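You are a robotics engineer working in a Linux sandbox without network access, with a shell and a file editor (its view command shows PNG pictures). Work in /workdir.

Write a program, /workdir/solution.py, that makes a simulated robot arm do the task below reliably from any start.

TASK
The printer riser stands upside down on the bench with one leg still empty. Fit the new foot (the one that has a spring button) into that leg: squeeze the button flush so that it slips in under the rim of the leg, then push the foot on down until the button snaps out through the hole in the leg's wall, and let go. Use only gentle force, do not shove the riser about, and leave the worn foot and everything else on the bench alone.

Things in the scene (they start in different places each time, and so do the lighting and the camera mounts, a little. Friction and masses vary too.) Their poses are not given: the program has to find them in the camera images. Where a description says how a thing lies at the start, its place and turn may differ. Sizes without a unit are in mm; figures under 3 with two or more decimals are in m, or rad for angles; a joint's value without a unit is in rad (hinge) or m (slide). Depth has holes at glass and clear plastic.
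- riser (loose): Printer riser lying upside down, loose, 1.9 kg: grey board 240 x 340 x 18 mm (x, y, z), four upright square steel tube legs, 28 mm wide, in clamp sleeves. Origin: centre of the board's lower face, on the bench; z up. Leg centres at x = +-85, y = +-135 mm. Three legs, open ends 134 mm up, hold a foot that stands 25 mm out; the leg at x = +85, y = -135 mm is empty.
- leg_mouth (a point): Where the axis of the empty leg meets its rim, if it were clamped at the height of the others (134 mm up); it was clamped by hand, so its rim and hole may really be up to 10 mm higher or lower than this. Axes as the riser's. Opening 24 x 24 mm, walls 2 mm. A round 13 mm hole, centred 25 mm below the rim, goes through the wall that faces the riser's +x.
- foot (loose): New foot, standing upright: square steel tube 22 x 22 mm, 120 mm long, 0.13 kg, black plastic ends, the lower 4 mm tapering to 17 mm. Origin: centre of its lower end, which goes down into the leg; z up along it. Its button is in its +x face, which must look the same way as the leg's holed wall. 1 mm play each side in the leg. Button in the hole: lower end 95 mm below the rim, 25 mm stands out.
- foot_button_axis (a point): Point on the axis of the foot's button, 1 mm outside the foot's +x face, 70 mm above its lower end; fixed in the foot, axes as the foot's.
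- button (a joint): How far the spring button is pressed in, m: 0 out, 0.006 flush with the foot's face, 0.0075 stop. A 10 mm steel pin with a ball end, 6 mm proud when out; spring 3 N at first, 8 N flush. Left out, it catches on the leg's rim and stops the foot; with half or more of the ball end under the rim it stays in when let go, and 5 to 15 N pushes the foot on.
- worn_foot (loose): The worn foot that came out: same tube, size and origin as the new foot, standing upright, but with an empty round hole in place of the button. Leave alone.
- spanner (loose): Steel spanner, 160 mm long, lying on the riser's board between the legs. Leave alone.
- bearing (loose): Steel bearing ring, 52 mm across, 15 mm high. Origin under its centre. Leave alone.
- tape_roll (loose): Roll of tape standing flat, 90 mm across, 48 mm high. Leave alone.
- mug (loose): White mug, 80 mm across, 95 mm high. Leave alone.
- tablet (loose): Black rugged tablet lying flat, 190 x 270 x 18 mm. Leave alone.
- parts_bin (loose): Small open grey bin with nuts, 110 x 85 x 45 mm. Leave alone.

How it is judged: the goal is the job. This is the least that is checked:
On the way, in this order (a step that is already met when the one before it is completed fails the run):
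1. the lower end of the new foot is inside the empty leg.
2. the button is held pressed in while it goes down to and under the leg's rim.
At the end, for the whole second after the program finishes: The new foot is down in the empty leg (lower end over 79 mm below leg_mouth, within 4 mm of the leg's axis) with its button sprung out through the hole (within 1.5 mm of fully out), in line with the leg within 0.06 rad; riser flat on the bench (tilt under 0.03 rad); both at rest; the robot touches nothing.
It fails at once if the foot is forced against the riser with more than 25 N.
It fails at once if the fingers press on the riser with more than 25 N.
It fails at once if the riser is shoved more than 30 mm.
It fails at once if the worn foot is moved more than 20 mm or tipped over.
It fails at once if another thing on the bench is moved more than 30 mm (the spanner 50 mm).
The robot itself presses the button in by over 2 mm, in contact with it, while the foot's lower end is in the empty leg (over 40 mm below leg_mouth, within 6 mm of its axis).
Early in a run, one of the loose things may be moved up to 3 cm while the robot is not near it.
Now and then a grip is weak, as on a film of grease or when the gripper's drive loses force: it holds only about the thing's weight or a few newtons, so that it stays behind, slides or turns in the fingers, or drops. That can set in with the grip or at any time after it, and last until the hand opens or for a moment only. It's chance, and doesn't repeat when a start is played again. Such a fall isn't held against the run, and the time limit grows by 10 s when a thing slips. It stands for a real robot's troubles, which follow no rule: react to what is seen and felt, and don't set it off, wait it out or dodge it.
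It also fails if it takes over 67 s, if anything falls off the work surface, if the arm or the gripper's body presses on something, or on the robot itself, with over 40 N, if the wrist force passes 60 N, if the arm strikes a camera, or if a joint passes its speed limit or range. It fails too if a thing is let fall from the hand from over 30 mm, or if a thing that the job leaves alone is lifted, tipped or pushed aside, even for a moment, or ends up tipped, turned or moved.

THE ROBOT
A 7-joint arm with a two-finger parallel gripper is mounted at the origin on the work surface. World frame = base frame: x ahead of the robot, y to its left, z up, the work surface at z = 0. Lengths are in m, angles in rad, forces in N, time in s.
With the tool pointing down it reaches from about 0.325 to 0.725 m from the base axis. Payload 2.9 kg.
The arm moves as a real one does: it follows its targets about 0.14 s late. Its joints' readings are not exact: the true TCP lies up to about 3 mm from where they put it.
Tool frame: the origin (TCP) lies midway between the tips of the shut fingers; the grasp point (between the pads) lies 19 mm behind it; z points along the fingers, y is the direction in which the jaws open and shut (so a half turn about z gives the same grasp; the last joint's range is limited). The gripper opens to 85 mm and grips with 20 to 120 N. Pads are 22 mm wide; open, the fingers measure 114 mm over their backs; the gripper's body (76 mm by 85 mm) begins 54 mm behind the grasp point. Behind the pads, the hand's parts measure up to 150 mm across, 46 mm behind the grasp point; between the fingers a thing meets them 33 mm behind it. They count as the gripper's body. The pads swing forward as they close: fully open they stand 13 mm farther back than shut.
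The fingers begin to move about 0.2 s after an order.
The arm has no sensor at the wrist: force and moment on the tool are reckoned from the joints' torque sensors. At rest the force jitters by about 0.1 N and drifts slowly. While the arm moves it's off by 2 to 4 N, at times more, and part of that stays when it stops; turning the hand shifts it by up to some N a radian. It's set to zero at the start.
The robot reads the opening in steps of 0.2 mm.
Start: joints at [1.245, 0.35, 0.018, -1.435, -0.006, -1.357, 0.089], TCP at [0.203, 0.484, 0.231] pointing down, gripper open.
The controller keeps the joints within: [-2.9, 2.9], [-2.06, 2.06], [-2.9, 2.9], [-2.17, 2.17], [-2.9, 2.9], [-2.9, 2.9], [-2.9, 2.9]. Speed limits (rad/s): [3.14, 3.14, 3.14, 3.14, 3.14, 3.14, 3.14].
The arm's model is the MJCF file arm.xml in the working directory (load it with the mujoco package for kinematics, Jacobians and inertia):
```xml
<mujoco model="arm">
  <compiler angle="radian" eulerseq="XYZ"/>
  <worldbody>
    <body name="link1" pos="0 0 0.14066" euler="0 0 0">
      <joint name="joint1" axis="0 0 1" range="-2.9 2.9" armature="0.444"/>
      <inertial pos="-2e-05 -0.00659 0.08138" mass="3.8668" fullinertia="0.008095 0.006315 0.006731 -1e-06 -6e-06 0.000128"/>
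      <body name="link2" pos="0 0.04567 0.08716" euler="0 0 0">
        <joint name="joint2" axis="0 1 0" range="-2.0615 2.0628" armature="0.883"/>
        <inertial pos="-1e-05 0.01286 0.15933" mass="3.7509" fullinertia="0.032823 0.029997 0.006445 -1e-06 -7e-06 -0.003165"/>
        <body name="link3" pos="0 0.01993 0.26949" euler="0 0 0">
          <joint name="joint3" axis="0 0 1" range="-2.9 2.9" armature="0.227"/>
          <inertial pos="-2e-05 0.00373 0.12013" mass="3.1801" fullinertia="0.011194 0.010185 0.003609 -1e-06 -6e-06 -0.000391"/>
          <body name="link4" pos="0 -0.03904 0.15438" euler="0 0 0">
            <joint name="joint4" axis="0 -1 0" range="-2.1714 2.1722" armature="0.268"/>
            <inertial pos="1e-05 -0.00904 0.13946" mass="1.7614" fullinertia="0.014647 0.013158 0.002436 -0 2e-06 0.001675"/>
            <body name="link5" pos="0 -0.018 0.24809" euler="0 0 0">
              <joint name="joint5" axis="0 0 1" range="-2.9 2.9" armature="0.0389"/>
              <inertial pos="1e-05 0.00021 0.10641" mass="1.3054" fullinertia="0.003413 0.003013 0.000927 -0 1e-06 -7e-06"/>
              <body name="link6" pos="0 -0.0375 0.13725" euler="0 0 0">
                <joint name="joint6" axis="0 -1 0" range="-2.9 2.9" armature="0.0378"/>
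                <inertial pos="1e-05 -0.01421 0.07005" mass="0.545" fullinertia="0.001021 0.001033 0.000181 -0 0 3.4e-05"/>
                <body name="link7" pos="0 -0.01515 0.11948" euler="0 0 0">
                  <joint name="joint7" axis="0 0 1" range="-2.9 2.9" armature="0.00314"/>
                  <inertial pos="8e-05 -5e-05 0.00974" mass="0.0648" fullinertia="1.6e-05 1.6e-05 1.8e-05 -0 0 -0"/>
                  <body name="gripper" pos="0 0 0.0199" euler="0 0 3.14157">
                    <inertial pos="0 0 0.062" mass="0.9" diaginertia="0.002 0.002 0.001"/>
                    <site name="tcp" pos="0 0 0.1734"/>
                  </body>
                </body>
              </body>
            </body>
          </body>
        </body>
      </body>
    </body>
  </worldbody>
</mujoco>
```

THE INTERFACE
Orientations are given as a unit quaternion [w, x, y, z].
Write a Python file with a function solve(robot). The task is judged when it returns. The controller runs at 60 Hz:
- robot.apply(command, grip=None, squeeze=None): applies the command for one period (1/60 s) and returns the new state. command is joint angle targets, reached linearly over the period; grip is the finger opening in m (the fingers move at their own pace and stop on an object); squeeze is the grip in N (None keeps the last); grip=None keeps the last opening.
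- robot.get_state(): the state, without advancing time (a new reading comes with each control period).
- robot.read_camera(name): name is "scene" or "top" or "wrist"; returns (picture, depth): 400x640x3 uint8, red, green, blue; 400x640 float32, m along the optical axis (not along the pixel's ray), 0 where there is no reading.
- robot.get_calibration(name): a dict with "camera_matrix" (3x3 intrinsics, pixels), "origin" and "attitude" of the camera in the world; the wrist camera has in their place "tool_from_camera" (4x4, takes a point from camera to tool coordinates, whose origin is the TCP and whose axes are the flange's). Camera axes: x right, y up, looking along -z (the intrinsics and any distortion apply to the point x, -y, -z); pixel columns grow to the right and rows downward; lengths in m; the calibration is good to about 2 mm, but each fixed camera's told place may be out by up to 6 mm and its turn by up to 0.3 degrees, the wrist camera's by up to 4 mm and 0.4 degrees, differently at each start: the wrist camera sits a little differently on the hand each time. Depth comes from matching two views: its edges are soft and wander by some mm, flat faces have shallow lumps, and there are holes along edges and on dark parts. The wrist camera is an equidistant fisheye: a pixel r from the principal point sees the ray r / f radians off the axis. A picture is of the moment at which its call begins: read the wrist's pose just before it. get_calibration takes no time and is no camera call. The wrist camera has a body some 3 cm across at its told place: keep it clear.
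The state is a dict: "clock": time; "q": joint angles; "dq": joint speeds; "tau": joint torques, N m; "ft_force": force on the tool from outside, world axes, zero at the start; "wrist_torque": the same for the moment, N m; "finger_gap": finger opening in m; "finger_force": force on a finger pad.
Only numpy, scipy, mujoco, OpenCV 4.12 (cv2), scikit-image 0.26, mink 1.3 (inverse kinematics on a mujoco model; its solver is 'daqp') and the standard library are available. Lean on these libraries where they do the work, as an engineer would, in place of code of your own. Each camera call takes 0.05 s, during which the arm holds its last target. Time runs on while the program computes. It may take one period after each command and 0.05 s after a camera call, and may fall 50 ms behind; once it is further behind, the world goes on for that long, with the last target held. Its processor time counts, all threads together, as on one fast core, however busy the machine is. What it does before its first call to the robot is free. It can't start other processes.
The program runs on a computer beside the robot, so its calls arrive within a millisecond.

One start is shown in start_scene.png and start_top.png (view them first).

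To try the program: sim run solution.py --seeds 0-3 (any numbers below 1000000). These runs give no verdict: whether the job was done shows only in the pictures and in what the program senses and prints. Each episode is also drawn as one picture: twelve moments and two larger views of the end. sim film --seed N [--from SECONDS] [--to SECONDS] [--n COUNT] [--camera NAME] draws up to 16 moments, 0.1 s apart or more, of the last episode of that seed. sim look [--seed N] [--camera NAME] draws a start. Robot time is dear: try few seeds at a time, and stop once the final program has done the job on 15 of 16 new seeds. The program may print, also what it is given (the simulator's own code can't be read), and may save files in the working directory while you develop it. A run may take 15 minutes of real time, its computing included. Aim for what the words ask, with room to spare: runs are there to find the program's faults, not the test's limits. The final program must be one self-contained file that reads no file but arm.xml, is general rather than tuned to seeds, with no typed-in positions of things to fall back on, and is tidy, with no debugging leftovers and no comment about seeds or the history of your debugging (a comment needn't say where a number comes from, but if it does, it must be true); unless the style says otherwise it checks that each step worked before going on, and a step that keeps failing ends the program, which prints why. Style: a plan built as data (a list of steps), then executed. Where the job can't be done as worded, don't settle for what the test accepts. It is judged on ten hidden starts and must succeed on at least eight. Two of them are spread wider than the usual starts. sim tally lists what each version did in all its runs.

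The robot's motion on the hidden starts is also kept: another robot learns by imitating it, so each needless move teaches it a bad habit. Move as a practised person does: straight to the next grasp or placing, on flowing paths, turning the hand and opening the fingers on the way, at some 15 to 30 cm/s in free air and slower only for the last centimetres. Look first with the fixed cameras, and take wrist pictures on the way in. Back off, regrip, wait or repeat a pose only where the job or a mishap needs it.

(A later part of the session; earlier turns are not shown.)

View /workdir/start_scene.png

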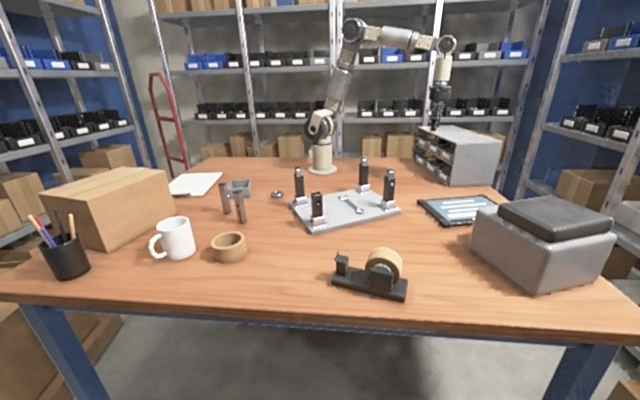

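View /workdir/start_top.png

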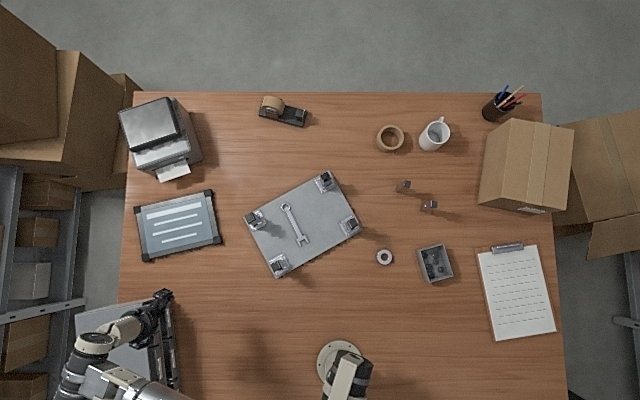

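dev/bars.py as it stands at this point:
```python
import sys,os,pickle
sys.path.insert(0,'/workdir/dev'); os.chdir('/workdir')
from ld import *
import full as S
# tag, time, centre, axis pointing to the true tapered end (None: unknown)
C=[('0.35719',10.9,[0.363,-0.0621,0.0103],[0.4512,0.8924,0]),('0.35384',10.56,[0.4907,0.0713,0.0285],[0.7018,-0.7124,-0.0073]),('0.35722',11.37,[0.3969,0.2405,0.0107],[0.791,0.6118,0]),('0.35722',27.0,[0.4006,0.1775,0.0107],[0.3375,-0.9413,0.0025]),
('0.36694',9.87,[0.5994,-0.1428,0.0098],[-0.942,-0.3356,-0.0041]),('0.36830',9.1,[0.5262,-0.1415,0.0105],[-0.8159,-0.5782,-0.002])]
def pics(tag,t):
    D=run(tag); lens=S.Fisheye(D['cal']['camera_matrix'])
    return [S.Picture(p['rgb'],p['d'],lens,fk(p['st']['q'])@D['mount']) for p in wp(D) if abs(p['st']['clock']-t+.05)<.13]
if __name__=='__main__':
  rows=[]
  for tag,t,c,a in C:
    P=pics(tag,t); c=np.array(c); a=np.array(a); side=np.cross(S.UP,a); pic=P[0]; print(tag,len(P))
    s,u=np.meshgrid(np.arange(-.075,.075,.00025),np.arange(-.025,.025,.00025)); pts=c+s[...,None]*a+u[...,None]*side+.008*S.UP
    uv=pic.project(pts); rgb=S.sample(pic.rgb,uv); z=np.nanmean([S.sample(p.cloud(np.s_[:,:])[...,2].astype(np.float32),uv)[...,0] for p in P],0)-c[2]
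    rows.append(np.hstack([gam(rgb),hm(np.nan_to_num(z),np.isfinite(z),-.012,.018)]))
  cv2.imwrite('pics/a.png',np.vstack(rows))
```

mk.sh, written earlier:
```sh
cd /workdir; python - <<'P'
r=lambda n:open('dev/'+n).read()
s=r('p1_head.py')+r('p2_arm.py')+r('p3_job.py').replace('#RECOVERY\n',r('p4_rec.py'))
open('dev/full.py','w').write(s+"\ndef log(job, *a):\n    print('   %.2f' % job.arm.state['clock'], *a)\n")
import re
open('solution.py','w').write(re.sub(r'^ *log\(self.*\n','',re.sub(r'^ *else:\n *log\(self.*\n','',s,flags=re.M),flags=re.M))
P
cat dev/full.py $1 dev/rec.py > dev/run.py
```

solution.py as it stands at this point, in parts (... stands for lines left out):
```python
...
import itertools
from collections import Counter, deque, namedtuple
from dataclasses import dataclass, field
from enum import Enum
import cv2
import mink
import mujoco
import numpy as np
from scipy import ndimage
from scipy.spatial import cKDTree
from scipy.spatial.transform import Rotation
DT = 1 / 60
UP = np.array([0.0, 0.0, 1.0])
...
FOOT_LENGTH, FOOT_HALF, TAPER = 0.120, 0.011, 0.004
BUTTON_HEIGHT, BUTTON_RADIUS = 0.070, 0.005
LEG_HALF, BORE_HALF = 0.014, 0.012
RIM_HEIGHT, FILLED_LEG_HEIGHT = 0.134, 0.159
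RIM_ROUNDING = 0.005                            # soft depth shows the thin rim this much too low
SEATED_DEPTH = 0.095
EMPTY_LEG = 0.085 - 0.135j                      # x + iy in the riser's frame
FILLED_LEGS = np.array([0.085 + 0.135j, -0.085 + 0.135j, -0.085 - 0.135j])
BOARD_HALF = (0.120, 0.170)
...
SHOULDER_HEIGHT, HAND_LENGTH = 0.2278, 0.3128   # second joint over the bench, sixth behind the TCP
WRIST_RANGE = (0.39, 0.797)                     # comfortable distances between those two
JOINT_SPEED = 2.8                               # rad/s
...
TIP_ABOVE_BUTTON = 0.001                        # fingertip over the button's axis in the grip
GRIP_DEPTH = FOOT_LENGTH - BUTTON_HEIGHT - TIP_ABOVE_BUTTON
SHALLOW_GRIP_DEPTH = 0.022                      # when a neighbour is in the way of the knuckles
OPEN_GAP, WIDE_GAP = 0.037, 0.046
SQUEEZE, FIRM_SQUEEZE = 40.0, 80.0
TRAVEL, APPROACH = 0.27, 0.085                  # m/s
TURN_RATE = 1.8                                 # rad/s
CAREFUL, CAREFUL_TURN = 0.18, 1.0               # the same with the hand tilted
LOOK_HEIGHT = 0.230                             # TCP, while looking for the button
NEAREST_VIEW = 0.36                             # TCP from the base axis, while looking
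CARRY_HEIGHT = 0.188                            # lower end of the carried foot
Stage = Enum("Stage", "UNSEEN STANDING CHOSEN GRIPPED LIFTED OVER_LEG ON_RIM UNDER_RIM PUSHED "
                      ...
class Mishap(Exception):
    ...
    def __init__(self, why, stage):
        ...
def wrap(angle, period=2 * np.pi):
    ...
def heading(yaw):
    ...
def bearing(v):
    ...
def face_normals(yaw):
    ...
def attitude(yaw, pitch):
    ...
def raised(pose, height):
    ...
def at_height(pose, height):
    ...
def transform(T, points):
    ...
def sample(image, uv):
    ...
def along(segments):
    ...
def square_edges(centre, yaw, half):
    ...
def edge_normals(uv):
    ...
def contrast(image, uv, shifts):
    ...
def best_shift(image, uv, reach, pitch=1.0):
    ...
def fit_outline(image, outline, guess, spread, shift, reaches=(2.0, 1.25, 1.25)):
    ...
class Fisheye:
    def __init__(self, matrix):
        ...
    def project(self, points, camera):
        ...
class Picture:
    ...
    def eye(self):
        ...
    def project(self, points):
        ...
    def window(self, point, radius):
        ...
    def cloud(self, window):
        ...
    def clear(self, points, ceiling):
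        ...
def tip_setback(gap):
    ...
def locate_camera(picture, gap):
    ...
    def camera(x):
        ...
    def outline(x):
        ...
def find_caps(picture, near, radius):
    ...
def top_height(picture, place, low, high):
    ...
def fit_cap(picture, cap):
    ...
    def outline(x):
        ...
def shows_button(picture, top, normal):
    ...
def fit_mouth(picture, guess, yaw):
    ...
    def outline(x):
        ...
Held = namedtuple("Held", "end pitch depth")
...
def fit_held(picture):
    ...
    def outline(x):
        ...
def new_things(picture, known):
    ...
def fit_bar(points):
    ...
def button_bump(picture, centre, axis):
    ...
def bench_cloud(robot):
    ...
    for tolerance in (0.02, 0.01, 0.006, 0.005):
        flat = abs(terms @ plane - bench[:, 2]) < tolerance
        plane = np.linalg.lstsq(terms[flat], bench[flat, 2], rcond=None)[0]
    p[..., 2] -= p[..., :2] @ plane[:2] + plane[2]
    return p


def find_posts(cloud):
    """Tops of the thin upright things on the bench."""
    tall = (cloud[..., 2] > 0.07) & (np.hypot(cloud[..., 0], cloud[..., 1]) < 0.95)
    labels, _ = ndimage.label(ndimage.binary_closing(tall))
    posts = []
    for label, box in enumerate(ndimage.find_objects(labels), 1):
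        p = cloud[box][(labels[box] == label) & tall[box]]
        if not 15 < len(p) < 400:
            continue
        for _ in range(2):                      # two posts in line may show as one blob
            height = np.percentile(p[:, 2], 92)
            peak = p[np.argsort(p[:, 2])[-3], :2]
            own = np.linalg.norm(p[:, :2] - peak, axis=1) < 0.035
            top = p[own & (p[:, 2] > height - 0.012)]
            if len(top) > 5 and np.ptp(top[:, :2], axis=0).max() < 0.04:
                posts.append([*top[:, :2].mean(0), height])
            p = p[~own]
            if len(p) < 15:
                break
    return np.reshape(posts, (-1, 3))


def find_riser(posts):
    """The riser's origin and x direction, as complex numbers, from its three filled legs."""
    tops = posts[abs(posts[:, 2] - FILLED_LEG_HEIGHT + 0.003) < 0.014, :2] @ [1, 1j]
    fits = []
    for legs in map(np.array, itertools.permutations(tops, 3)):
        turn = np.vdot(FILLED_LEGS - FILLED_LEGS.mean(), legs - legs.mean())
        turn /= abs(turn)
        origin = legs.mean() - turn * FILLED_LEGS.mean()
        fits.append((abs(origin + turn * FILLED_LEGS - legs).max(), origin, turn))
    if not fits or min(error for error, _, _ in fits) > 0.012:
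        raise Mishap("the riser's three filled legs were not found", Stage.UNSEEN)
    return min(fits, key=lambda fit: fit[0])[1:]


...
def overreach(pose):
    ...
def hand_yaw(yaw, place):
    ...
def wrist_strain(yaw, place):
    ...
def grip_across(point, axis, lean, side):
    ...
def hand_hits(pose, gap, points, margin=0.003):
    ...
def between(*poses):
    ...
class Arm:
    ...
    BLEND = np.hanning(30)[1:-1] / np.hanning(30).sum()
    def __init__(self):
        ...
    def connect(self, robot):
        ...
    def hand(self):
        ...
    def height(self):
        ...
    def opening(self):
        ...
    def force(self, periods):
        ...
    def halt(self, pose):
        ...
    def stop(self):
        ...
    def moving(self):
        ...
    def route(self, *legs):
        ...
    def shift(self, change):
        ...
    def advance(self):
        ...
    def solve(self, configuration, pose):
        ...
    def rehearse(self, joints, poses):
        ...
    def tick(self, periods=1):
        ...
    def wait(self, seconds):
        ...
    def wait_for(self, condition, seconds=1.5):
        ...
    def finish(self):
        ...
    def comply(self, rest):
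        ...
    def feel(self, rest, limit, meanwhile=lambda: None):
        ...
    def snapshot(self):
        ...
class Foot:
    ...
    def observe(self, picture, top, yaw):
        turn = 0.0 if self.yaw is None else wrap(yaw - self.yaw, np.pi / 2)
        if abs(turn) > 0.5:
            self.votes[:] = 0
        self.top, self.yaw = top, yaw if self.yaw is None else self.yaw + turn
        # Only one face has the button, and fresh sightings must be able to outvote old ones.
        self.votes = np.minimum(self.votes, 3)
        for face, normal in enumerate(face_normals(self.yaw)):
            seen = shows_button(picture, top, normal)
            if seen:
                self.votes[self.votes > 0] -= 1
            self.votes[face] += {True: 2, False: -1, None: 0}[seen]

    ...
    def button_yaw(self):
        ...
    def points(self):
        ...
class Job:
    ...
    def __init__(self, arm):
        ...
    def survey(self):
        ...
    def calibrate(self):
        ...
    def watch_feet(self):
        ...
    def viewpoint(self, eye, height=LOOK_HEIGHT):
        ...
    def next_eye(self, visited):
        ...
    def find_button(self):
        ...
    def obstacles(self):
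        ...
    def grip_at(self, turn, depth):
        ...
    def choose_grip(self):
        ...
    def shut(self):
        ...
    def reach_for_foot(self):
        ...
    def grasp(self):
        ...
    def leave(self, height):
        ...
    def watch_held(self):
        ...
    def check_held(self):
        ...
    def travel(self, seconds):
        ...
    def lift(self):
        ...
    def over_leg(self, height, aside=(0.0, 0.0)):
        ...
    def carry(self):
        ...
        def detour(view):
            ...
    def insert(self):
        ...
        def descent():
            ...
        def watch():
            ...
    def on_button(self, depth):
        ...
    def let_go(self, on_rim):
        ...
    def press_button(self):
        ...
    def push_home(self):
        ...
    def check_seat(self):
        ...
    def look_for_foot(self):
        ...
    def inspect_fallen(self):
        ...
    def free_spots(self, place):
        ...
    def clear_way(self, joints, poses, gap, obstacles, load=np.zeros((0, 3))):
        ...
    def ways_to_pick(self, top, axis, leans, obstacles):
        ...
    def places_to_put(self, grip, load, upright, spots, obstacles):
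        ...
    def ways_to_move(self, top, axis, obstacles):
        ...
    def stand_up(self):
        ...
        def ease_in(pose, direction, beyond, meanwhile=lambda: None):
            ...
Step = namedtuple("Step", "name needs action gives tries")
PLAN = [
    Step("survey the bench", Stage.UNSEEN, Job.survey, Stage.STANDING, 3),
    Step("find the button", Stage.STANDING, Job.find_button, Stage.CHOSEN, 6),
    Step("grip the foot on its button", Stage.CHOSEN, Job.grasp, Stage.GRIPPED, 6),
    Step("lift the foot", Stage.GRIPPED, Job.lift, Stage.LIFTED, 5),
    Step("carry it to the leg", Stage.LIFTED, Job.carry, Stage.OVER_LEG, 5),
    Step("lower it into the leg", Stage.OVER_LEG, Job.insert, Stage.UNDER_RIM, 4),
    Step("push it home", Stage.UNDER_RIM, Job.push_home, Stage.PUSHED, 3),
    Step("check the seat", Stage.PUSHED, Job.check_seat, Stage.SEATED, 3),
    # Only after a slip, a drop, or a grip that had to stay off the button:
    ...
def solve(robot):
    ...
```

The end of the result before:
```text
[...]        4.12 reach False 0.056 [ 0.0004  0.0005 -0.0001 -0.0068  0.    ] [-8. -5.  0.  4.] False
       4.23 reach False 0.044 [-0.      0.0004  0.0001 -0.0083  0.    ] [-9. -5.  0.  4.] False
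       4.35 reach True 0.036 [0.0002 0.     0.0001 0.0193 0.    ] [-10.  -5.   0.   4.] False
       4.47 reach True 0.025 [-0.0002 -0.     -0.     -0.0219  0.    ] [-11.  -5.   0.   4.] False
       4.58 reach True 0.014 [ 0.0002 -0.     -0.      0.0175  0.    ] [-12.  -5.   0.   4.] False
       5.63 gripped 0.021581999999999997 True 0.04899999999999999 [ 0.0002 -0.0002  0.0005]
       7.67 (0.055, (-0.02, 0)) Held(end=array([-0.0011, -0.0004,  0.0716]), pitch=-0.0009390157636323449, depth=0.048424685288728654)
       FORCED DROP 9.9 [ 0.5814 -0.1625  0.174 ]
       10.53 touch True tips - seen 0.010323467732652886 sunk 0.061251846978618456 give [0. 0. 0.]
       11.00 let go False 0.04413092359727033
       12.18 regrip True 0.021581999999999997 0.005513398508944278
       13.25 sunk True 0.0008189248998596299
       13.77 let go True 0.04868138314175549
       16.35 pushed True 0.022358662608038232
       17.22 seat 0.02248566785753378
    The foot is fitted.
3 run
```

```bash
cd /workdir/dev && cat > tops.py <<'E'
from bars import *
import re
f='data/tops.pkl'
T=[]
for tag in sorted({re.search(r'run_(.*)\.pkl',f).group(1) for f in glob.glob('data/run_*.pkl')}):
    try: D=run(tag); p=[p for p in D['pics'] if p['name']=='top'][0]; T.append((tag,p['d'],D['top'],D['job'].get('rim')))
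    except Exception as e: pass
pickle.dump(T,open(f,'wb'))
E
python tops.py; cat > tops2.py <<'E'
from bars import *
for tag,d,cal,rim in pickle.load(open('data/tops.pkl','rb')):
    class R:
        read_camera=lambda s,n:(None,d)
        get_calibration=lambda s,n:cal
    c=S.bench_cloud(R()); P=S.find_posts(c); o,t=S.find_riser(P); z=P[:,:2]@[1,1j]
    e=abs(z-o-t*S.EMPTY_LEG)<.02; fl=(abs(z[:,None]-o-t*S.FILLED_LEGS)<.02).any(1)
    print(tag,'rim',rim and round(rim,3),'empty',P[e,2].round(3),'filled',P[fl,2].round(3),'rest',P[~e&~fl].round(3).tolist(), 'o',np.round(o,2))
E
python tops2.py
```

```text
0.34308 rim 0.13 empty [0.096 0.091] filled [0.154 0.154 0.155] rest [[0.533, -0.201, 0.113], [0.504, -0.25, 0.116]] o (0.57+0.06j)
0.34628 rim 0.13 empty [] filled [0.155 0.153 0.156] rest [[0.877, 0.255, 0.085], [0.729, -0.414, 0.08], [0.703, -0.424, 0.08], [0.527, -0.211, 0.115], [0.533, -0.274, 0.115]] o (0.64+0.07j)
0.34734 rim 0.145 empty [0.108] filled [0.155 0.153 0.156] rest [[0.791, -0.337, 0.079], [0.515, -0.164, 0.117], [0.449, -0.203, 0.116]] o (0.54+0.2j)
0.35079 rim 0.133 empty [0.105] filled [0.152 0.155 0.158] rest [[0.867, 0.24, 0.095], [0.733, -0.296, 0.079], [0.607, -0.19, 0.116], [0.506, -0.352, 0.119]] o (0.46+0.15j)
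0.35325 rim 0.127 empty [0.1] filled [0.153 0.156 0.154] rest [[0.869, 0.253, 0.083], [0.74, -0.398, 0.079], [0.704, -0.339, 0.08], [0.578, -0.172, 0.117], [0.491, -0.37, 0.118]] o (0.49+0.18j)
0.35370 rim 0.135 empty [0.106] filled [0.154 0.155 0.156] rest [[0.724, -0.368, 0.08], [0.699, -0.388, 0.081], [0.584, -0.352, 0.114], [0.516, -0.341, 0.119]] o (0.45+0.21j)
0.35384 rim 0.124 empty [] filled [0.153 0.155 0.156] rest [[0.85, 0.199, 0.08], [0.731, -0.393, 0.08], [0.62, -0.267, 0.115], [0.458, -0.295, 0.115]] o (0.52+0.01j)
0.35624 rim 0.125 empty [0.092] filled [0.156 0.156 0.158] rest [[0.872, 0.248, 0.091], [0.584, -0.223, 0.119], [0.524, -0.427, 0.116]] o (0.5+0.06j)
0.35665 rim 0.138 empty [0.11] filled [0.158 0.155 0.154] rest [[0.867, 0.205, 0.09], [0.795, -0.36, 0.082], [0.769, -0.387, 0.081], [0.611, -0.232, 0.117], [0.517, -0.32, 0.117]] o (0.5+0.19j)
0.35719 rim None empty [] filled [0.154 0.15  0.156] rest [[0.524, -0.34, 0.119], [0.42, -0.077, 0.117]] o (0.58+0.04j)
0.35722 rim 0.142 empty [0.115] filled [0.154 0.157 0.156] rest [[0.871, 0.19, 0.085], [0.707, -0.411, 0.078], [0.639, -0.237, 0.118], [0.565, -0.198, 0.116]] o (0.59+0.22j)
0.35771 rim 0.136 empty [0.11] filled [0.155 0.158 0.156] rest [[0.733, -0.392, 0.08], [0.699, -0.407, 0.079], [0.525, -0.292, 0.118], [0.496, -0.202, 0.119]] o (0.51+0.22j)
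0.35803 rim 0.137 empty [0.111] filled [0.153 0.155 0.154] rest [[0.868, 0.206, 0.09], [0.475, -0.34, 0.115], [0.421, -0.242, 0.114]] o (0.61-0.01j)
0.35983 rim 0.14 empty [0.116] filled [0.154 0.158 0.155] rest [[0.545, -0.354, 0.118], [0.448, -0.289, 0.114]] o (0.46+0.24j)
0.36379 rim 0.14 empty [0.113] filled [0.151 0.157 0.157] rest [[0.862, 0.206, 0.087], [0.591, -0.321, 0.118], [0.44, -0.101, 0.118]] o (0.59+0.05j)
0.36587 rim 0.131 empty [0.107] filled [0.153 0.155 0.155] rest [[0.764, -0.371, 0.083], [0.728, -0.314, 0.079], [0.562, -0.315, 0.118], [0.541, -0.19, 0.117]] o (0.53+0.19j)
0.36694 rim 0.143 empty [0.105] filled [0.154 0.152 0.158] rest [[0.879, 0.202, 0.081], [0.536, -0.2, 0.119], [0.523, -0.292, 0.116]] o (0.47+0.05j)
0.36830 rim None empty [0.108] filled [0.154 0.156 0.154] rest [[0.75, -0.37, 0.08], [0.464, -0.219, 0.116], [0.44, -0.166, 0.115]] o (0.42+0.19j)
0.36903 rim 0.137 empty [0.101 0.102] filled [0.156 0.155 0.156] rest [[0.741, -0.366, 0.078], [0.581, -0.29, 0.114], [0.507, -0.235, 0.117]] o (0.52+0.05j)
0.37074 rim 0.126 empty [0.097 0.097] filled [0.155 0.157 0.157] rest [[0.851, 0.194, 0.087], [0.608, -0.299, 0.114], [0.476, -0.366, 0.118]] o (0.55+0.07j)
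0.37744 rim 0.137 empty [0.105] filled [0.153 0.158 0.158] rest [[0.874, 0.261, 0.091], [0.767, -0.363, 0.082], [0.707, -0.332, 0.079], [0.573, -0.267, 0.116], [0.495, -0.353, 0.119]] o (0.61+0.18j)
0.37799 rim 0.125 empty [0.099] filled [0.157 0.155 0.155] rest [[0.707, -0.355, 0.076], [0.552, -0.101, 0.116], [0.511, -0.316, 0.118]] o (0.46+0.22j)
0.37812 rim 0.136 empty [0.107 0.108] filled [0.153 0.157 0.157] rest [[0.73, -0.345, 0.08], [0.705, -0.368, 0.081], [0.502, -0.215, 0.117], [0.5, -0.346, 0.117]] o (0.51+0.18j)
0.37824 rim 0.141 empty [] filled [0.154 0.155 0.156] rest [[0.498, -0.4, 0.116], [0.484, -0.224, 0.119]] o (0.55+0.16j)
0.37866 rim 0.132 empty [0.095 0.099] filled [0.152 0.154 0.159] rest [[0.755, -0.389, 0.078], [0.465, -0.26, 0.116], [0.457, -0.441, 0.116]] o (0.49+0.1j)
0.37986 rim 0.13 empty [0.095 0.097] filled [0.155 0.16  0.155] rest [[0.869, 0.256, 0.093], [0.688, -0.302, 0.078], [0.524, -0.228, 0.12], [0.452, -0.303, 0.113]] o (0.59+0.16j)
0.38057 rim 0.126 empty [0.095] filled [0.154 0.155 0.157] rest [[0.765, -0.346, 0.079], [0.736, -0.363, 0.08], [0.531, -0.34, 0.115], [0.416, -0.165, 0.118]] o (0.52+0.17j)
0.38224 rim 0.126 empty [0.106] filled [0.151 0.156 0.157] rest [[0.863, 0.202, 0.091], [0.551, -0.225, 0.116], [0.493, -0.283, 0.116]] o (0.6+0.25j)
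0.38281 rim None empty [0.11] filled [0.154 0.154 0.155] rest [[0.781, -0.407, 0.08], [0.505, -0.335, 0.112], [0.447, -0.151, 0.114]] o (0.47+0.17j)
0.38309 rim 0.134 empty [0.094] filled [0.154 0.155 0.156] rest [[0.579, -0.291, 0.115], [0.524, -0.21, 0.115], [-0.04, 0.655, 0.22]] o (0.54+0.15j)
0.38340 rim 0.143 empty [0.1] filled [0.154 0.153 0.158] rest [[0.549, -0.265, 0.113], [0.513, -0.182, 0.116]] o (0.48+0.19j)
0.38430 rim 0.128 empty [0.1] filled [0.155 0.157 0.154] rest [[0.853, 0.21, 0.094], [0.661, 0.022, 0.089], [0.48, -0.348, 0.116], [0.47, -0.23, 0.115]] o (0.57+0.17j)
```

```bash
cd /workdir && python - <<'E'
def sub(f,a,b):
    s=open(f).read(); assert s.count(a)==1,(f,a,s.count(a)); open(f,'w').write(s.replace(a,b))
h,j='dev/p1_head.py','dev/p3_job.py'
s=open(h).read()
a=s.index('def find_posts('); b=s.index('def find_riser(')
s=s[:a]+'''def blobs_above(cloud, height):
    tall = (cloud[..., 2] > height) & (np.hypot(cloud[..., 0], cloud[..., 1]) < 0.95)
    labels, _ = ndimage.label(ndimage.binary_closing(tall))
    return [cloud[box][(labels[box] == label) & tall[box]]
            for label, box in enumerate(ndimage.find_objects(labels), 1)]


def find_posts(cloud):
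    """Tops of the thin upright things on the bench.  The higher cut parts a post from a lower
    neighbour such as the mug."""
    posts = []
    for p in blobs_above(cloud, 0.07) + blobs_above(cloud, 0.102):
        while 15 < len(p) < 400:                # posts in line may show as one blob
            height = np.percentile(p[:, 2], 92)
            peak = p[np.argsort(p[:, 2])[-3], :2]
            own = np.linalg.norm(p[:, :2] - peak, axis=1) < 0.035
            top = p[own & (p[:, 2] > height - 0.012)]
            if len(top) > 5 and np.ptp(top[:, :2], axis=0).max() < 0.04 and all(
                    np.linalg.norm(post[:2] - peak) > 0.03 for post in posts):
                posts.append(np.r_[top[:, :2].mean(0), height])
            p = p[~own]
    return np.reshape(posts, (-1, 3))


'''+s[b:]
open(h,'w').write(s)
sub(j,'''        self.top, self.yaw = top, yaw if self.yaw is None else self.yaw + turn
''','''        gain = 1.0 if abs(turn) > 0.2 else 0.5  # small turns are mostly noise
        self.top, self.yaw = top, yaw if self.yaw is None else self.yaw + gain * turn
''')
E
sh dev/mk.sh; cd dev; cat >> tops2.py <<'E'
    st=P[~e&~fl]; print('   standing',((abs(st[:,2]-.116)<.009)&(np.hypot(st[:,0],st[:,1])<.78)).sum(), fl.sum())
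E
python tops2.py | grep standing | sort | uniq -c; cd ..; python -m pyflakes solution.py; awk 'length>100{print FILENAME": "FNR": "length}' solution.py; wc -l solution.py; python - <<'E'
import ast,re
s=open('solution.py').read(); t=ast.parse(s)
names={n.id for n in ast.walk(t) if isinstance(n,ast.Name) and isinstance(n.ctx,ast.Store)}|{n.name for n in ast.walk(t) if isinstance(n,(ast.FunctionDef,ast.ClassDef))}|{n.attr for n in ast.walk(t) if isinstance(n,ast.Attribute) and isinstance(n.ctx,ast.Store)}
print([n for n in names if len(re.findall(r'\b'+n+r'\b',s))<2])
for f in ast.walk(t):
    if isinstance(f,ast.FunctionDef):
        st={n.id for n in ast.walk(f) if isinstance(n,ast.Name) and isinstance(n.ctx,ast.Store)}; ld={n.id for n in ast.walk(f) if isinstance(n,ast.Name) and isinstance(n.ctx,ast.Load)}
        if st-ld-{'_'}: print(f.name,st-ld-{'_'})
E
sed -n '/^class Foot/,$p' solution.py
```

```text
     32    standing 2 3
solution.py:1201:9: local variable 'sprung' is assigned to but never used
solution.py: 448: 101
solution.py: 696: 105
solution.py: 978: 106
solution.py: 1025: 101
solution.py: 1128: 102
solution.py: 1209: 103
solution.py: 1295: 103
solution.py: 1324: 101
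solution.py: 1370: 101
solution.py: 1377: 106
1456 solution.py
['__doc__']
press_button {'sprung'}
class Foot:
    """A standing foot: the centre of its top, and what has been seen of its four faces."""
    top: np.ndarray
    yaw: float = None
    votes: np.ndarray = field(default_factory=lambda: np.zeros(4))

    def observe(self, picture, top, yaw):
        turn = 0.0 if self.yaw is None else wrap(yaw - self.yaw, np.pi / 2)
        if abs(turn) > 0.5:
            self.votes[:] = 0
        gain = 1.0 if abs(turn) > 0.2 else 0.5  # small turns are mostly noise
        self.top, self.yaw = top, yaw if self.yaw is None else self.yaw + gain * turn
        # Only one face has the button, and fresh sightings must be able to outvote old ones.
        self.votes = np.minimum(self.votes, 3)
        for face, normal in enumerate(face_normals(self.yaw)):
            seen = shows_button(picture, top, normal)
            if seen:
                self.votes[self.votes > 0] -= 1
            self.votes[face] += {True: 2, False: -1, None: 0}[seen]

    @property
    def button_yaw(self):
        return self.yaw + self.votes.argmax() * np.pi / 2

    def points(self):
        grid = np.array(list(itertools.product(np.linspace(-FOOT_HALF, FOOT_HALF, 7), repeat=2)))
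        level = self.top + grid @ face_normals(self.yaw or 0.0)[:2]
        return np.concatenate([level - drop * UP for drop in (0.0, 0.02, 0.04, 0.06)])


class Job:
    """The steps of the plan, and what they have found out so far."""

    def __init__(self, arm):
        self.arm = arm
        self.mounts = []        # sightings of the wrist camera's pose on the hand
        self.clutter = None     # points of all that stands on the bench, but for the loose feet
        self.feet = []          # the standing feet that may be the new one
        self.others = []        # those that are not
        self.foot = None        # the new one
        self.mouth = self.leg_yaw = None
        self.rim = None         # the hand's height when its fingertips touch the rim
        self.grip_turn = None   # the hand's yaw less the button's
        self.grip_pose = None
        self.put_yaw = None     # the hand's yaw at the leg
        self.held = None        # how the foot sits in the hand
        self.helds = []         # sightings of that since the foot last moved there
        self.top = None         # height of the foot's top once it stands in the leg
        self.last_seen = None   # where a dropped foot was last known to be
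        self.fallen = None      # centre and axis of a lying foot
        self.around = None      # points of the bench and things about it

    # -- finding the new foot

    def survey(self):
        cloud = bench_cloud(self.arm.robot)
        posts = find_posts(cloud)
        origin, turn = find_riser(posts)
        leg = origin + turn * EMPTY_LEG
        self.mouth, self.leg_yaw = np.array([leg.real, leg.imag, RIM_HEIGHT]), np.angle(turn)
        local = (posts[:, :2] @ [1, 1j] - origin) / turn
        standing = (abs(local.real) > BOARD_HALF[0]) | (abs(local.imag) > BOARD_HALF[1])
        standing &= abs(posts[:, 2] - FOOT_LENGTH + 0.004) < 0.009
        standing &= np.hypot(posts[:, 0], posts[:, 1]) < 0.78
        standing &= np.linalg.norm(posts[:, :2] - self.arm.pose[:2], axis=1) > 0.15
        self.feet = [Foot(np.r_[post[:2], FOOT_LENGTH]) for post in posts[standing]]
        if not self.feet:
            raise Mishap("no standing foot was seen", Stage.UNSEEN)
        p = cloud[(cloud[..., 2] > 0.012) & (cloud[..., 2] < 0.26)]
        keep = (0.2 < np.hypot(p[:, 0], p[:, 1])) & (np.hypot(p[:, 0], p[:, 1]) < 1.0)
        for foot in self.feet:
            keep &= np.linalg.norm(p[:, :2] - foot.top[:2], axis=1) > 0.032
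        self.clutter = p[keep]
        self.calibrate()

    def calibrate(self):
        _, picture = self.arm.snapshot()
        picture.camera = self.arm.told_mount
        mount = locate_camera(picture, self.arm.opening)
        if mount is not None:
            self.mounts.append(mount)
            self.arm.mount = np.median(self.mounts, axis=0)

    def watch_feet(self):
        """Take a picture, and learn from it where the standing feet are and what they show."""
        picture, _ = self.arm.snapshot()
        everyone = self.feet + self.others
        for foot in everyone:
            if np.linalg.norm(foot.top - picture.eye) > 0.43:
                continue
            caps = [cap for cap in find_caps(picture, foot.top, 0.042)
                    if all(np.linalg.norm(cap - other.top) > 0.014
                           for other in everyone if other is not foot)]
            if caps:
                seen = fit_cap(picture, min(caps, key=lambda cap: np.linalg.norm(cap - foot.top)))
                if seen:
                    foot.observe(picture, *seen)
        return picture

    def viewpoint(self, eye, height=LOOK_HEIGHT):
        """The hand's pose that brings the camera over a place, or as near as it reaches."""
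        yaw, rise = bearing(eye), height + HAND_LENGTH - SHOULDER_HEIGHT
        farthest = np.sqrt(WRIST_RANGE[1] ** 2 - rise ** 2) - 0.002
        radius = np.clip(np.linalg.norm(eye[:2]) - self.arm.mount[0, 3], NEAREST_VIEW, farthest)
        return np.r_[radius * heading(yaw)[:2], height, yaw, 0.0]

    def next_eye(self, visited):
        """Where the camera sees the most faces not yet ruled out, for the least way."""
        steps = np.arange(-0.12, 0.121, 0.03)
        eyes = np.array([foot.top + [x, y, 0] for foot in self.feet for x in steps for y in steps])
        outward = eyes[:, :2] / np.linalg.norm(eyes[:, :2], axis=1, keepdims=True)
        gain = np.zeros(len(eyes))
        for foot in self.feet:
            away = eyes - foot.top
            in_view = (abs((away[:, :2] * outward).sum(1) - 0.005) < 0.075) & (
                np.linalg.norm(away, axis=1) < 0.2)
            facing = away @ face_normals(foot.yaw or 0.0).T > 0.045
            gain += in_view * (facing @ 8.0 ** np.minimum(foot.votes, 0))
        ways = np.linalg.norm(eyes[:, None, :2] - np.array(visited)[:, :2], axis=-1)
        return eyes[np.argmax(gain * (ways.min(1) > 0.04) / (ways[:, -1] + 0.1))]

    def find_button(self):
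        """Fly over the feet, looking at their faces, until one shows the button."""
        arm = self.arm
        tops = np.array([foot.top for foot in self.feet])
        middle = tops.mean(0)
        way = heading(bearing(middle - arm.pose[:3]))
        eyes = [middle + way * (((tops - middle) @ way).max() + 0.06)]
        rise = at_height(arm.lead, max(arm.lead[2], 0.19))
        arm.route((rise, TRAVEL), (self.viewpoint(eyes[0]), TRAVEL))
        for _ in range(4):
            if len(self.mounts) < 3:
                arm.wait(0.2)
                self.calibrate()
        if not self.mounts:
            raise Mishap("the wrist camera did not find the fingertips", Stage.STANDING)
        arm.gap = OPEN_GAP
        arm.wait_for(lambda: np.linalg.norm(tops[:, :2] - arm.pose[:2], axis=1).min() < 0.33, 4.0)
        while len(eyes) < (8 if any(foot.yaw is not None for foot in self.feet) else 3):
            arrived = np.linalg.norm(arm.pose - arm.lead) < 0.02 and not arm.legs
            self.watch_feet()
            self.foot = max(self.feet, key=lambda foot: foot.votes.max())
            if self.foot.votes.max() > 0:
                return
            if arrived:
                eyes.append(self.next_eye(eyes))
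                arm.route((self.viewpoint(eyes[-1]), 0.2))
            arm.wait(0.15)
        raise Mishap("no standing foot shows a button", Stage.LOST)

    # -- picking it up

    def obstacles(self):
        """Points of all that the hand must keep clear of.  The empty leg's thin walls hardly
        show in depth, so they are added from its known place."""
        rim = square_edges(self.mouth, self.leg_yaw, LEG_HALF).reshape(-1, 3)
        return np.concatenate([self.clutter] + [rim + z * UP for z in np.arange(0.01, -0.1, -0.02)]
                              + [foot.points() for foot in self.feet + self.others
                                 if foot is not self.foot])

    def grip_at(self, turn, depth):
        """The hand's pose for a grip.  A pad on the button meets the foot first, so the hand
        stands a little towards it."""
        button = self.foot.button_yaw
        offset = 0.0015 * heading(button) * (depth == GRIP_DEPTH)
        return np.r_[self.foot.top + offset - depth * UP, button + turn, 0.0]

    def choose_grip(self):
        """(turn, depth): on the button if there is room, and with the least turning."""
        obstacles, button = self.obstacles(), self.foot.button_yaw
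        options = []
        for depth, quarter in [(GRIP_DEPTH, 1), (GRIP_DEPTH, 3)] + [
                (SHALLOW_GRIP_DEPTH, quarter) for quarter in range(4)]:
            pick = hand_yaw(button + quarter * np.pi / 2, self.foot.top)
            put = hand_yaw(self.leg_yaw + quarter * np.pi / 2, self.mouth)
            cost = abs(pick - self.arm.lead[3]) + 0.6 * abs(put - pick)
            cost += 6 * (wrist_strain(pick, self.foot.top) + wrist_strain(put, self.mouth))
            cost += 20 * (depth != GRIP_DEPTH) + 10 * (quarter % 2 == 0)
            cost += 100 * hand_hits(self.grip_at(pick - button, depth), OPEN_GAP, obstacles)
            options.append((cost, pick - button, depth))
        return min(options)[1:]

    def shut(self):
        """Close on the foot.  Returns whether the button's spring was felt on the way."""
        arm, sprung = self.arm, False
        arm.gap = 0.0
        for _ in range(60):
            arm.tick()
            sprung |= 0.0228 < arm.opening < 0.0285 and arm.state["finger_force"] > 2.0
            if arm.state["finger_force"] > 25 or arm.opening < 0.015:
                break
        return sprung

    def reach_for_foot(self):
        """Come down over the foot, following it in the pictures until the fingertips are at its
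        top.  Returns the grip's turn, depth and pose."""
        arm, foot = self.arm, self.foot
        turn, depth = self.choose_grip()
        goal = self.grip_at(turn, depth)
        arm.route((raised(goal, depth + 0.05), TRAVEL), (goal, APPROACH))
        while len(arm.legs) == 2 or arm.height > foot.top[2] + 0.012:
            expected, descending = foot.top, len(arm.legs) < 2
            close = descending and arm.height < foot.top[2] + 0.04
            picture = self.watch_feet()
            if close and not find_caps(picture, expected, 0.006):
                arm.stop()
                arm.route((raised(goal, depth + 0.06), TRAVEL))
                arm.finish()
                self.last_seen = foot.top
                self.watch_feet()
                raise Mishap("the foot is no longer under the hand",
                             Stage.LOST if foot.top is self.last_seen else Stage.STANDING)
            change = self.grip_at(turn, depth) - goal
            if (foot.votes.max() <= 0 or abs(change[3]) > 0.5
                    or descending and np.linalg.norm(change[:2]) > 0.006):
                arm.route((raised(goal, depth + 0.06), TRAVEL))
                raise Mishap("the foot is not as it was seen", Stage.STANDING)
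            if not close and depth == GRIP_DEPTH and hand_hits(goal + change, OPEN_GAP, self.obstacles()):
                turn, depth = self.choose_grip()
                goal = self.grip_at(turn, depth)
                arm.route((raised(goal, depth + 0.05), TRAVEL), (goal, APPROACH))
            else:
                arm.shift(change)
                goal = goal + change
            arm.wait(0.05 if descending else 0.15)
        return turn, depth, goal

    def grasp(self):
        arm, foot = self.arm, self.foot
        arm.gap, arm.squeeze = OPEN_GAP, SQUEEZE
        turn, depth, goal = self.reach_for_foot()
        rest = arm.force(12)
        self.last_seen = foot.top
        while arm.moving:
            arm.tick()
            if arm.force(2)[2] - rest[2] > 10:
                arm.stop()
                self.leave(depth + 0.03)
                raise Mishap("the hand met something on its way down", Stage.STANDING)
        sprung = self.shut()
        if not 0.02 < arm.opening < 0.0235 or depth == GRIP_DEPTH and not sprung:
            self.leave(depth + 0.03)
            foot.votes[:] = 0
            raise Mishap("the fingers did not close on the foot and its button", Stage.STANDING)
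        self.others += [other for other in self.feet if other is not foot]
        self.feet = [foot]
        self.grip_turn, self.grip_pose = turn, goal
        self.helds = []
        self.held = Held(np.array([0, 0, FOOT_LENGTH - depth]), 0.0, depth)

    def leave(self, height):
        """Open the fingers and draw the hand straight up."""
        self.arm.gap = OPEN_GAP
        self.arm.wait_for(lambda: self.arm.opening > 0.03)
        self.arm.route((raised(self.arm.pose, height), 0.15))
        self.arm.wait_for(lambda: not self.arm.legs)

    # -- carrying it

    def watch_held(self):
        """Take a picture, and learn from it how the foot sits in the hand."""
        world, tool = self.arm.snapshot()
        held = fit_held(tool)
        if held:
            if abs(held.depth - self.held.depth) > 0.002 or abs(held.pitch - self.held.pitch) > 0.02:
                self.helds = []
                self.arm.squeeze = FIRM_SQUEEZE
            self.helds = self.helds[-4:] + [held]
            self.held = Held(*(np.median(values, axis=0) for values in zip(*self.helds)))
        return world

    def check_held(self):
        arm = self.arm
        if arm.opening < 0.015:
            if arm.height < self.mouth[2] + 0.08:
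                arm.stop()
            arm.route((raised(arm.pose, 0.01), TRAVEL))
            raise Mishap("the foot slipped out of the fingers", Stage.LOST)
        self.last_seen = arm.hand()[:3, 3]

    def travel(self, seconds):
        for _ in range(round(seconds / DT)):
            self.arm.tick()
            self.check_held()

    def lift(self):
        """Raise the foot clear of its neighbours; put it down again if the grip is weak."""
        arm, start, depth = self.arm, self.grip_pose, self.held.depth
        arm.route((raised(start, CARRY_HEIGHT), 0.2))
        periods = 0
        while arm.lead[2] < start[2] + 0.13:
            arm.tick()
            self.check_held()
            periods += 1
            if periods % 14 == 0 and periods > 14:
                self.watch_held()
            if arm.state["finger_force"] < 12 or depth - self.held.depth > 0.006:
                break
        else:
            return
        arm.stop()
        arm.wait(0.15)
        self.watch_held()
        ground = raised(start, depth - self.held.depth)
< truncated lines 320-432 >
...p is None:
            self.last_seen = self.mouth
            raise Mishap("the foot is not to be seen in the leg", Stage.LOST)
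        under = on_rim and self.top - self.rim < FOOT_LENGTH - BUTTON_HEIGHT + 0.0012
        return Stage.UNDER_RIM if under else Stage.ON_RIM

    def press_button(self):
        """The button rests on the rim: squeeze it flush, and lower it under the rim."""
        arm = self.arm
        arm.gap, arm.squeeze = OPEN_GAP, SQUEEZE
        yaw = min((hand_yaw(self.leg_yaw + s * np.pi / 2, self.mouth) for s in (1, -1)),
                  key=lambda yaw: abs(yaw - arm.lead[3]) + 6 * wrist_strain(yaw, self.mouth))
        goal = np.r_[self.mouth + 0.001 * heading(self.leg_yaw), yaw, 0.0]
        goal[2] = max(self.top - GRIP_DEPTH, self.mouth[2] - 0.003)
        legs = [(raised(goal, 0.004), 0.06), (goal, 0.012)]
        if np.linalg.norm(arm.lead[:2] - goal[:2]) > 0.006 or abs(arm.lead - goal)[3:].max() > 0.1:
            above = max(self.top + 0.035, arm.lead[2])
            legs = [(at_height(arm.lead, above), 0.15), (at_height(goal, above), TRAVEL),
                    (at_height(goal, self.top + 0.02), 0.15)] + legs
        elif arm.lead[2] < goal[2] + 0.004:
            legs = legs[1:]
        arm.route(*legs)
        arm.wait_for(lambda: len(arm.legs) < 3, 6.0)
        arm.feel(arm.force(12), 7.0)
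        sprung = self.shut()
        rest = arm.force(12)
        arm.route((at_height(arm.pose, self.mouth[2] - 0.006), 0.008))
        touched = arm.feel(rest, 6.0, lambda: arm.comply(rest))
        if self.let_go(touched and arm.height < self.mouth[2] + 0.005) is not Stage.UNDER_RIM:
            raise Mishap("the button did not stay under the rim", Stage.ON_RIM)

    def push_home(self):
        """Push on the foot's top with the shut fingers until the button, out in the hole, stops it."""
        arm = self.arm
        arm.wait_for(lambda: arm.height > self.top - 0.014)
        arm.gap = 0.0
        arm.wait_for(lambda: arm.opening < 0.02)
        seat = np.r_[arm.lead[:2], self.rim + FOOT_LENGTH - SEATED_DEPTH, arm.lead[3], 0.0]
        arm.route((raised(seat, 0.001), 0.028), (raised(seat, -0.006), 0.007))
        stopped = arm.feel(arm.force(10), lambda: 18.0 if arm.height > seat[2] else 4.5)
        miss = arm.height - seat[2]
        arm.route((raised(arm.pose, 0.07), 0.15))
        if miss > 0.002:
            self.last_seen = self.mouth
            raise Mishap("the foot would not be pushed down", Stage.LOST)
        if not stopped:
            raise Mishap("the button did not catch in the hole", None)

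    def check_seat(self):
        arm = self.arm
        arm.finish()
        seat = self.rim + FOOT_LENGTH - SEATED_DEPTH
        top = top_height(arm.snapshot()[0], self.mouth, seat - 0.015, seat + 0.04)
        if top is None or not -0.0045 < top - seat < 0.002:
            self.last_seen = self.mouth
            raise Mishap("the foot does not stand at its seat", Stage.LOST)

    # -- after a drop

    def look_for_foot(self):
        """Look about from above the place where the foot was lost: it may stand in the leg,
        stand on the bench, or lie somewhere."""
        arm, place = self.arm, self.last_seen if self.last_seen is not None else self.feet[0].top
        arm.gap, arm.squeeze = OPEN_GAP, SQUEEZE
        self.feet = []
        known = self.obstacles()
        for outward in (0.0, 0.16, -0.14):
            view = self.viewpoint(place + outward * heading(bearing(place)), 0.27)
            rise = at_height(arm.lead, max(arm.lead[2], 0.22))
            if abs(arm.lead[4]) > 0.1:
                arm.turn_rate = CAREFUL_TURN
            arm.route((rise, CAREFUL), (view, TRAVEL))
            arm.finish()
            arm.wait(0.3)
            picture, _ = arm.snapshot()
            self.top = top_height(picture, self.mouth, self.mouth[2] + 0.015, self.mouth[2] + 0.075)
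            if self.top:
                return Stage.ON_RIM
            things = new_things(picture, known)
            bars = [bar for bar in map(fit_bar, things) if bar]
            if bars:
                self.fallen = min(bars, key=lambda bar: np.linalg.norm(bar[0] - place))
                self.around = picture.cloud(np.s_[::3, ::3]).reshape(-1, 3)
                tall = (self.around[:, 2] > 0.08) & (self.around[:, 2] < 0.18)
                self.clutter = np.concatenate([self.clutter, self.around[tall]])
                return Stage.LYING
            peaks = [thing[np.argsort(thing[:, 2])[-10]] for thing in things]
            tops = [cap for peak in peaks if peak[2] > FOOT_LENGTH - 0.008
                    for cap in find_caps(picture, peak, 0.02)]
            if tops:
                self.feet = [Foot(top) for top in tops]
                return Stage.STANDING
        raise Mishap("it is nowhere to be seen", None)

    def inspect_fallen(self):
        """Look at the lying foot from close above.  Returns its top end, its axis towards the
        lower end, and the points to keep clear of."""
        arm, (centre, axis) = self.arm, self.fallen
        known, low = self.obstacles(), self.viewpoint(centre)
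        for height in centre[2] + np.arange(0.18, 0.05, -0.02):
            pose = self.viewpoint(centre, height)
            if hand_hits(raised(pose, -0.015), OPEN_GAP, known, margin=0.015):
                break
            low = pose
        arm.route((at_height(low, 0.25), TRAVEL), (low, CAREFUL))
        arm.finish()
        arm.wait(0.15)
        bumps = []
        for _ in range(3):
            picture, _ = arm.snapshot()
            p = picture.cloud(np.s_[:, :]).reshape(-1, 3)
            s = (p - centre) @ axis
            off = p - centre - s[:, None] * axis
            own = (abs(s) < 0.069) & (np.linalg.norm(off, axis=1) < 0.021)
            centre, axis = fit_bar(p[own & (off[:, 2] > 0)]) or (centre, axis)
            bumps.append(button_bump(picture, centre, axis) - button_bump(picture, centre, -axis))
        # Without a bump the foot lies on its button, which props up the top end.
        axis = axis * np.sign(np.mean(bumps) if abs(np.mean(bumps)) > 0.003 else -axis[2])
        near = ~own & (np.linalg.norm(p[:, :2] - centre[:2], axis=1) < 0.1) & (p[:, 2] < low[2] - 0.01)
        far = (np.linalg.norm(known[:, :2] - centre[:2], axis=1) > 0.09) | (known[:, 2] > 0.05)
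        return centre - FOOT_LENGTH / 2 * axis, axis, np.concatenate([p[near][::6], known[far]])

    def free_spots(self, place):
        """Bare spots of the bench with room about them, the nearest to a place first."""
        p = self.around[np.linalg.norm(self.around[:, :2] - place[:2], axis=1) < 0.4]
        radius = np.hypot(p[:, 0], p[:, 1])
        bare = p[(abs(p[:, 2]) < 0.005) & (radius > 0.42) & (radius < 0.64)][::5]
        room = cKDTree(self.obstacles()[:, :2]).query(bare[:, :2])[0]
        things = p[(p[:, 2] > 0.007) & (p[:, 2] < 0.05)]
        bare = bare[(room > 0.075) & (cKDTree(things[:, :2]).query(bare[:, :2])[0] > 0.025)]
        spots = []
        while len(bare) and len(spots) < 5:
            spot = bare[np.argmin(np.linalg.norm(bare - place, axis=1))]
            near = np.linalg.norm(bare - spot, axis=1)
            spots.append(np.r_[spot[:2], np.median(bare[near < 0.03, 2])])
            bare = bare[near > 0.08]
        return spots

    def clear_way(self, joints, poses, gap, obstacles, load=np.zeros((0, 3))):
        """The joints at the end of a way that the arm can follow and that keeps the hand, and
        points that it carries, clear of the obstacles; otherwise None."""
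        poses = between(*poses)
        if any(overreach(pose) for pose in poses):
            return None
        high = obstacles[obstacles[:, 2] > 0.04]
        swept = np.concatenate([pose[:3] + load @ attitude(*pose[3:]).T for pose in poses])
        if (cKDTree(high).query(swept)[0] < 0.02).any() or any(
                hand_hits(pose, gap, obstacles if pose[2] < 0.07 else high) for pose in poses[::-1]):
            return None
        return self.arm.rehearse(joints, poses)

    def ways_to_pick(self, top, axis, leans, obstacles):
        """Grips across the lying foot: the poses that lead to each, the joints once it is lifted,
        and points along the foot in the tool frame, from its top to its lower end."""
        arm = self.arm
        for lean, back, side in itertools.product(leans, (0.03, 0.055, 0.085), (1, -1)):
            grip = grip_across(top + back * axis, axis, lean, side)
            turn = attitude(*grip[3:])
            near = grip - np.r_[0.05 * turn[:, 2], 0, 0]
            poses = [at_height(arm.lead, 0.21), at_height(near, 0.21), near, grip]
            load = (np.linspace(top, top + FOOT_LENGTH * axis, 7) - grip[:3]) @ turn
            if hand_hits(grip, WIDE_GAP, obstacles):
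                continue
            way = [arm.lead] + poses + [at_height(grip, 0.17)]
            joints = self.clear_way(arm.commanded.q, way, WIDE_GAP, obstacles)
            if joints is not None:
                yield poses, joints, load

    def places_to_put(self, grip, load, upright, spots, obstacles):
        """Hand poses that stand the gripped foot on a spot, or else lay it there so that a
        leaning hand can take it."""
        axis = (load[-1] - load[0]) / FOOT_LENGTH
        pitch = -np.arctan2(axis[0], axis[2]) if upright else np.arctan(axis[2] / axis[0])
        for spot in spots:
            yaws = [hand_yaw(yaw, spot) for yaw in grip[3] + np.arange(10) * np.pi / 5]
            for yaw in sorted(yaws, key=lambda yaw: abs(yaw - grip[3])):
                turn = attitude(yaw, pitch)
                base = turn @ load[-1] if upright else turn @ load.mean(0) - FOOT_HALF * UP
                poses = [np.r_[spot - base, yaw, pitch]]
                if not upright:
                    poses.append(grip_across(spot - base + turn @ load[1], turn @ axis, 0.75, 1))
                if not any(overreach(raised(pose, 0.2)) or overreach(pose)
                           or hand_hits(pose, WIDE_GAP, obstacles) for pose in poses):
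                    yield poses[0], spot

    def ways_to_move(self, top, axis, obstacles):
        """Ways to pick the lying foot up and put it down, the ones that stand it up first.  For
        those the hand leans over the foot's top end, so that it has less far to tilt afterwards."""
        spots = self.free_spots(self.fallen[0])
        for upright, leans in (True, (0.75, 0.5, 0.25)), (False, (0.0, 0.25, -0.25)):
            picks = self.ways_to_pick(top, axis, leans, obstacles)
            for pick, joints, load in itertools.islice(picks, 4):
                grip = pick[-1]
                puts = itertools.islice(self.places_to_put(grip, load, upright, spots, obstacles), 8)
                for height, (put, spot) in itertools.product((0.17, 0.29), puts):
                    away = put - np.r_[0.06 * attitude(*put[3:])[:, 2], 0, 0]
                    there = [at_height(grip, height), at_height(put, height), put]
                    back = [away, at_height(away, 0.2), self.viewpoint(spot)]
                    q = self.clear_way(joints, [at_height(grip, 0.17)] + there, 2 * FOOT_HALF,
                                       obstacles, load)
                    if q is not None and self.clear_way(q, [put] + back, WIDE_GAP, obstacles) is not None:
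                        yield pick, there, back, spot, upright

    def stand_up(self):
        """Pick the lying foot up and stand it on a free spot of the bench.  Where there is no room
        for that, lay it in the open first."""
        arm = self.arm
        top, axis, obstacles = self.inspect_fallen()
        way = next(self.ways_to_move(top, axis, obstacles), None)
        if way is None:
            raise Mishap("it lies where the hand cannot get at it", None)
        pick, there, back, spot, upright = way
        arm.gap, arm.squeeze, arm.turn_rate = WIDE_GAP, FIRM_SQUEEZE, CAREFUL_TURN
        self.last_seen = top

        def ease_in(pose, direction, beyond, meanwhile=lambda: None):
            arm.wait_for(lambda: not arm.legs, 12.0)
            direction = np.r_[direction, 0, 0]
            arm.route((pose - 0.008 * direction, 0.06), (pose + beyond * direction, 0.012))
            arm.wait(0.4)
            return arm.feel(arm.force(12), 6.0, meanwhile)

        arm.route(*[(pose, CAREFUL) for pose in pick[:-1]])
        ease_in(pick[-1], attitude(*pick[-1][3:])[:, 2], 0.0)
        self.shut()
        arm.wait(0.1)
        arm.route(*[(pose, CAREFUL) for pose in there[:-1] + [raised(there[-1], 0.05)]])
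        while arm.legs:
            self.travel(DT)
        touched = ease_in(there[-1], -UP, 0.008, self.check_held)
        arm.gap = WIDE_GAP
        arm.wait_for(lambda: arm.opening > 0.04)
        arm.route((back[0], APPROACH), *[(pose, CAREFUL) for pose in back[1:]])
        arm.wait_for(lambda: not arm.legs, 8.0)
        self.last_seen = spot
        if not touched:
            raise Mishap("the foot did not meet the bench", Stage.LOST)
        if not upright:
            return Stage.LOST
        self.feet = [Foot(spot + FOOT_LENGTH * UP)]

Step = namedtuple("Step", "name needs action gives tries")

PLAN = [
    Step("survey the bench", Stage.UNSEEN, Job.survey, Stage.STANDING, 3),
    Step("find the button", Stage.STANDING, Job.find_button, Stage.CHOSEN, 6),
    Step("grip the foot on its button", Stage.CHOSEN, Job.grasp, Stage.GRIPPED, 6),
    Step("lift the foot", Stage.GRIPPED, Job.lift, Stage.LIFTED, 5),
    Step("carry it to the leg", Stage.LIFTED, Job.carry, Stage.OVER_LEG, 5),
    Step("lower it into the leg", Stage.OVER_LEG, Job.insert, Stage.UNDER_RIM, 4),
    Step("push it home", Stage.UNDER_RIM, Job.push_home, Stage.PUSHED, 3),
    Step("check the seat", Stage.PUSHED, Job.check_seat, Stage.SEATED, 3),
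    # Only after a slip, a drop, or a grip that had to stay off the button:
    Step("squeeze the button at the rim", Stage.ON_RIM, Job.press_button, Stage.UNDER_RIM, 4),
    Step("look for the foot", Stage.LOST, Job.look_for_foot, Stage.STANDING, 5),
    Step("stand the foot up", Stage.LYING, Job.stand_up, Stage.STANDING, 3),
]


def solve(robot):
    """Run the step that fits the stage reached, until the foot is seated.  A step that ends
    otherwise than planned returns its stage; one that fails raises a Mishap."""
    arm = Arm()
    job = Job(arm)
    arm.connect(robot)
    stage, runs, why = Stage.UNSEEN, Counter(), ""
    while stage is not Stage.SEATED:
        step = next((step for step in PLAN if step.needs is stage), None)
        if step is None or runs[step.name] == step.tries:
            print(f"Gave up: {why}.")
            arm.finish()
            return
        runs[step.name] += 1
        arm.turn_rate = TURN_RATE
        try:
            stage = step.action(job) or step.gives
        except Mishap as mishap:
            stage, why = mishap.stage, f"could not {step.name}: {mishap}"
            print(f"At {arm.state['clock']:.1f} s, {why}.")
    print("The foot is fitted.")
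```

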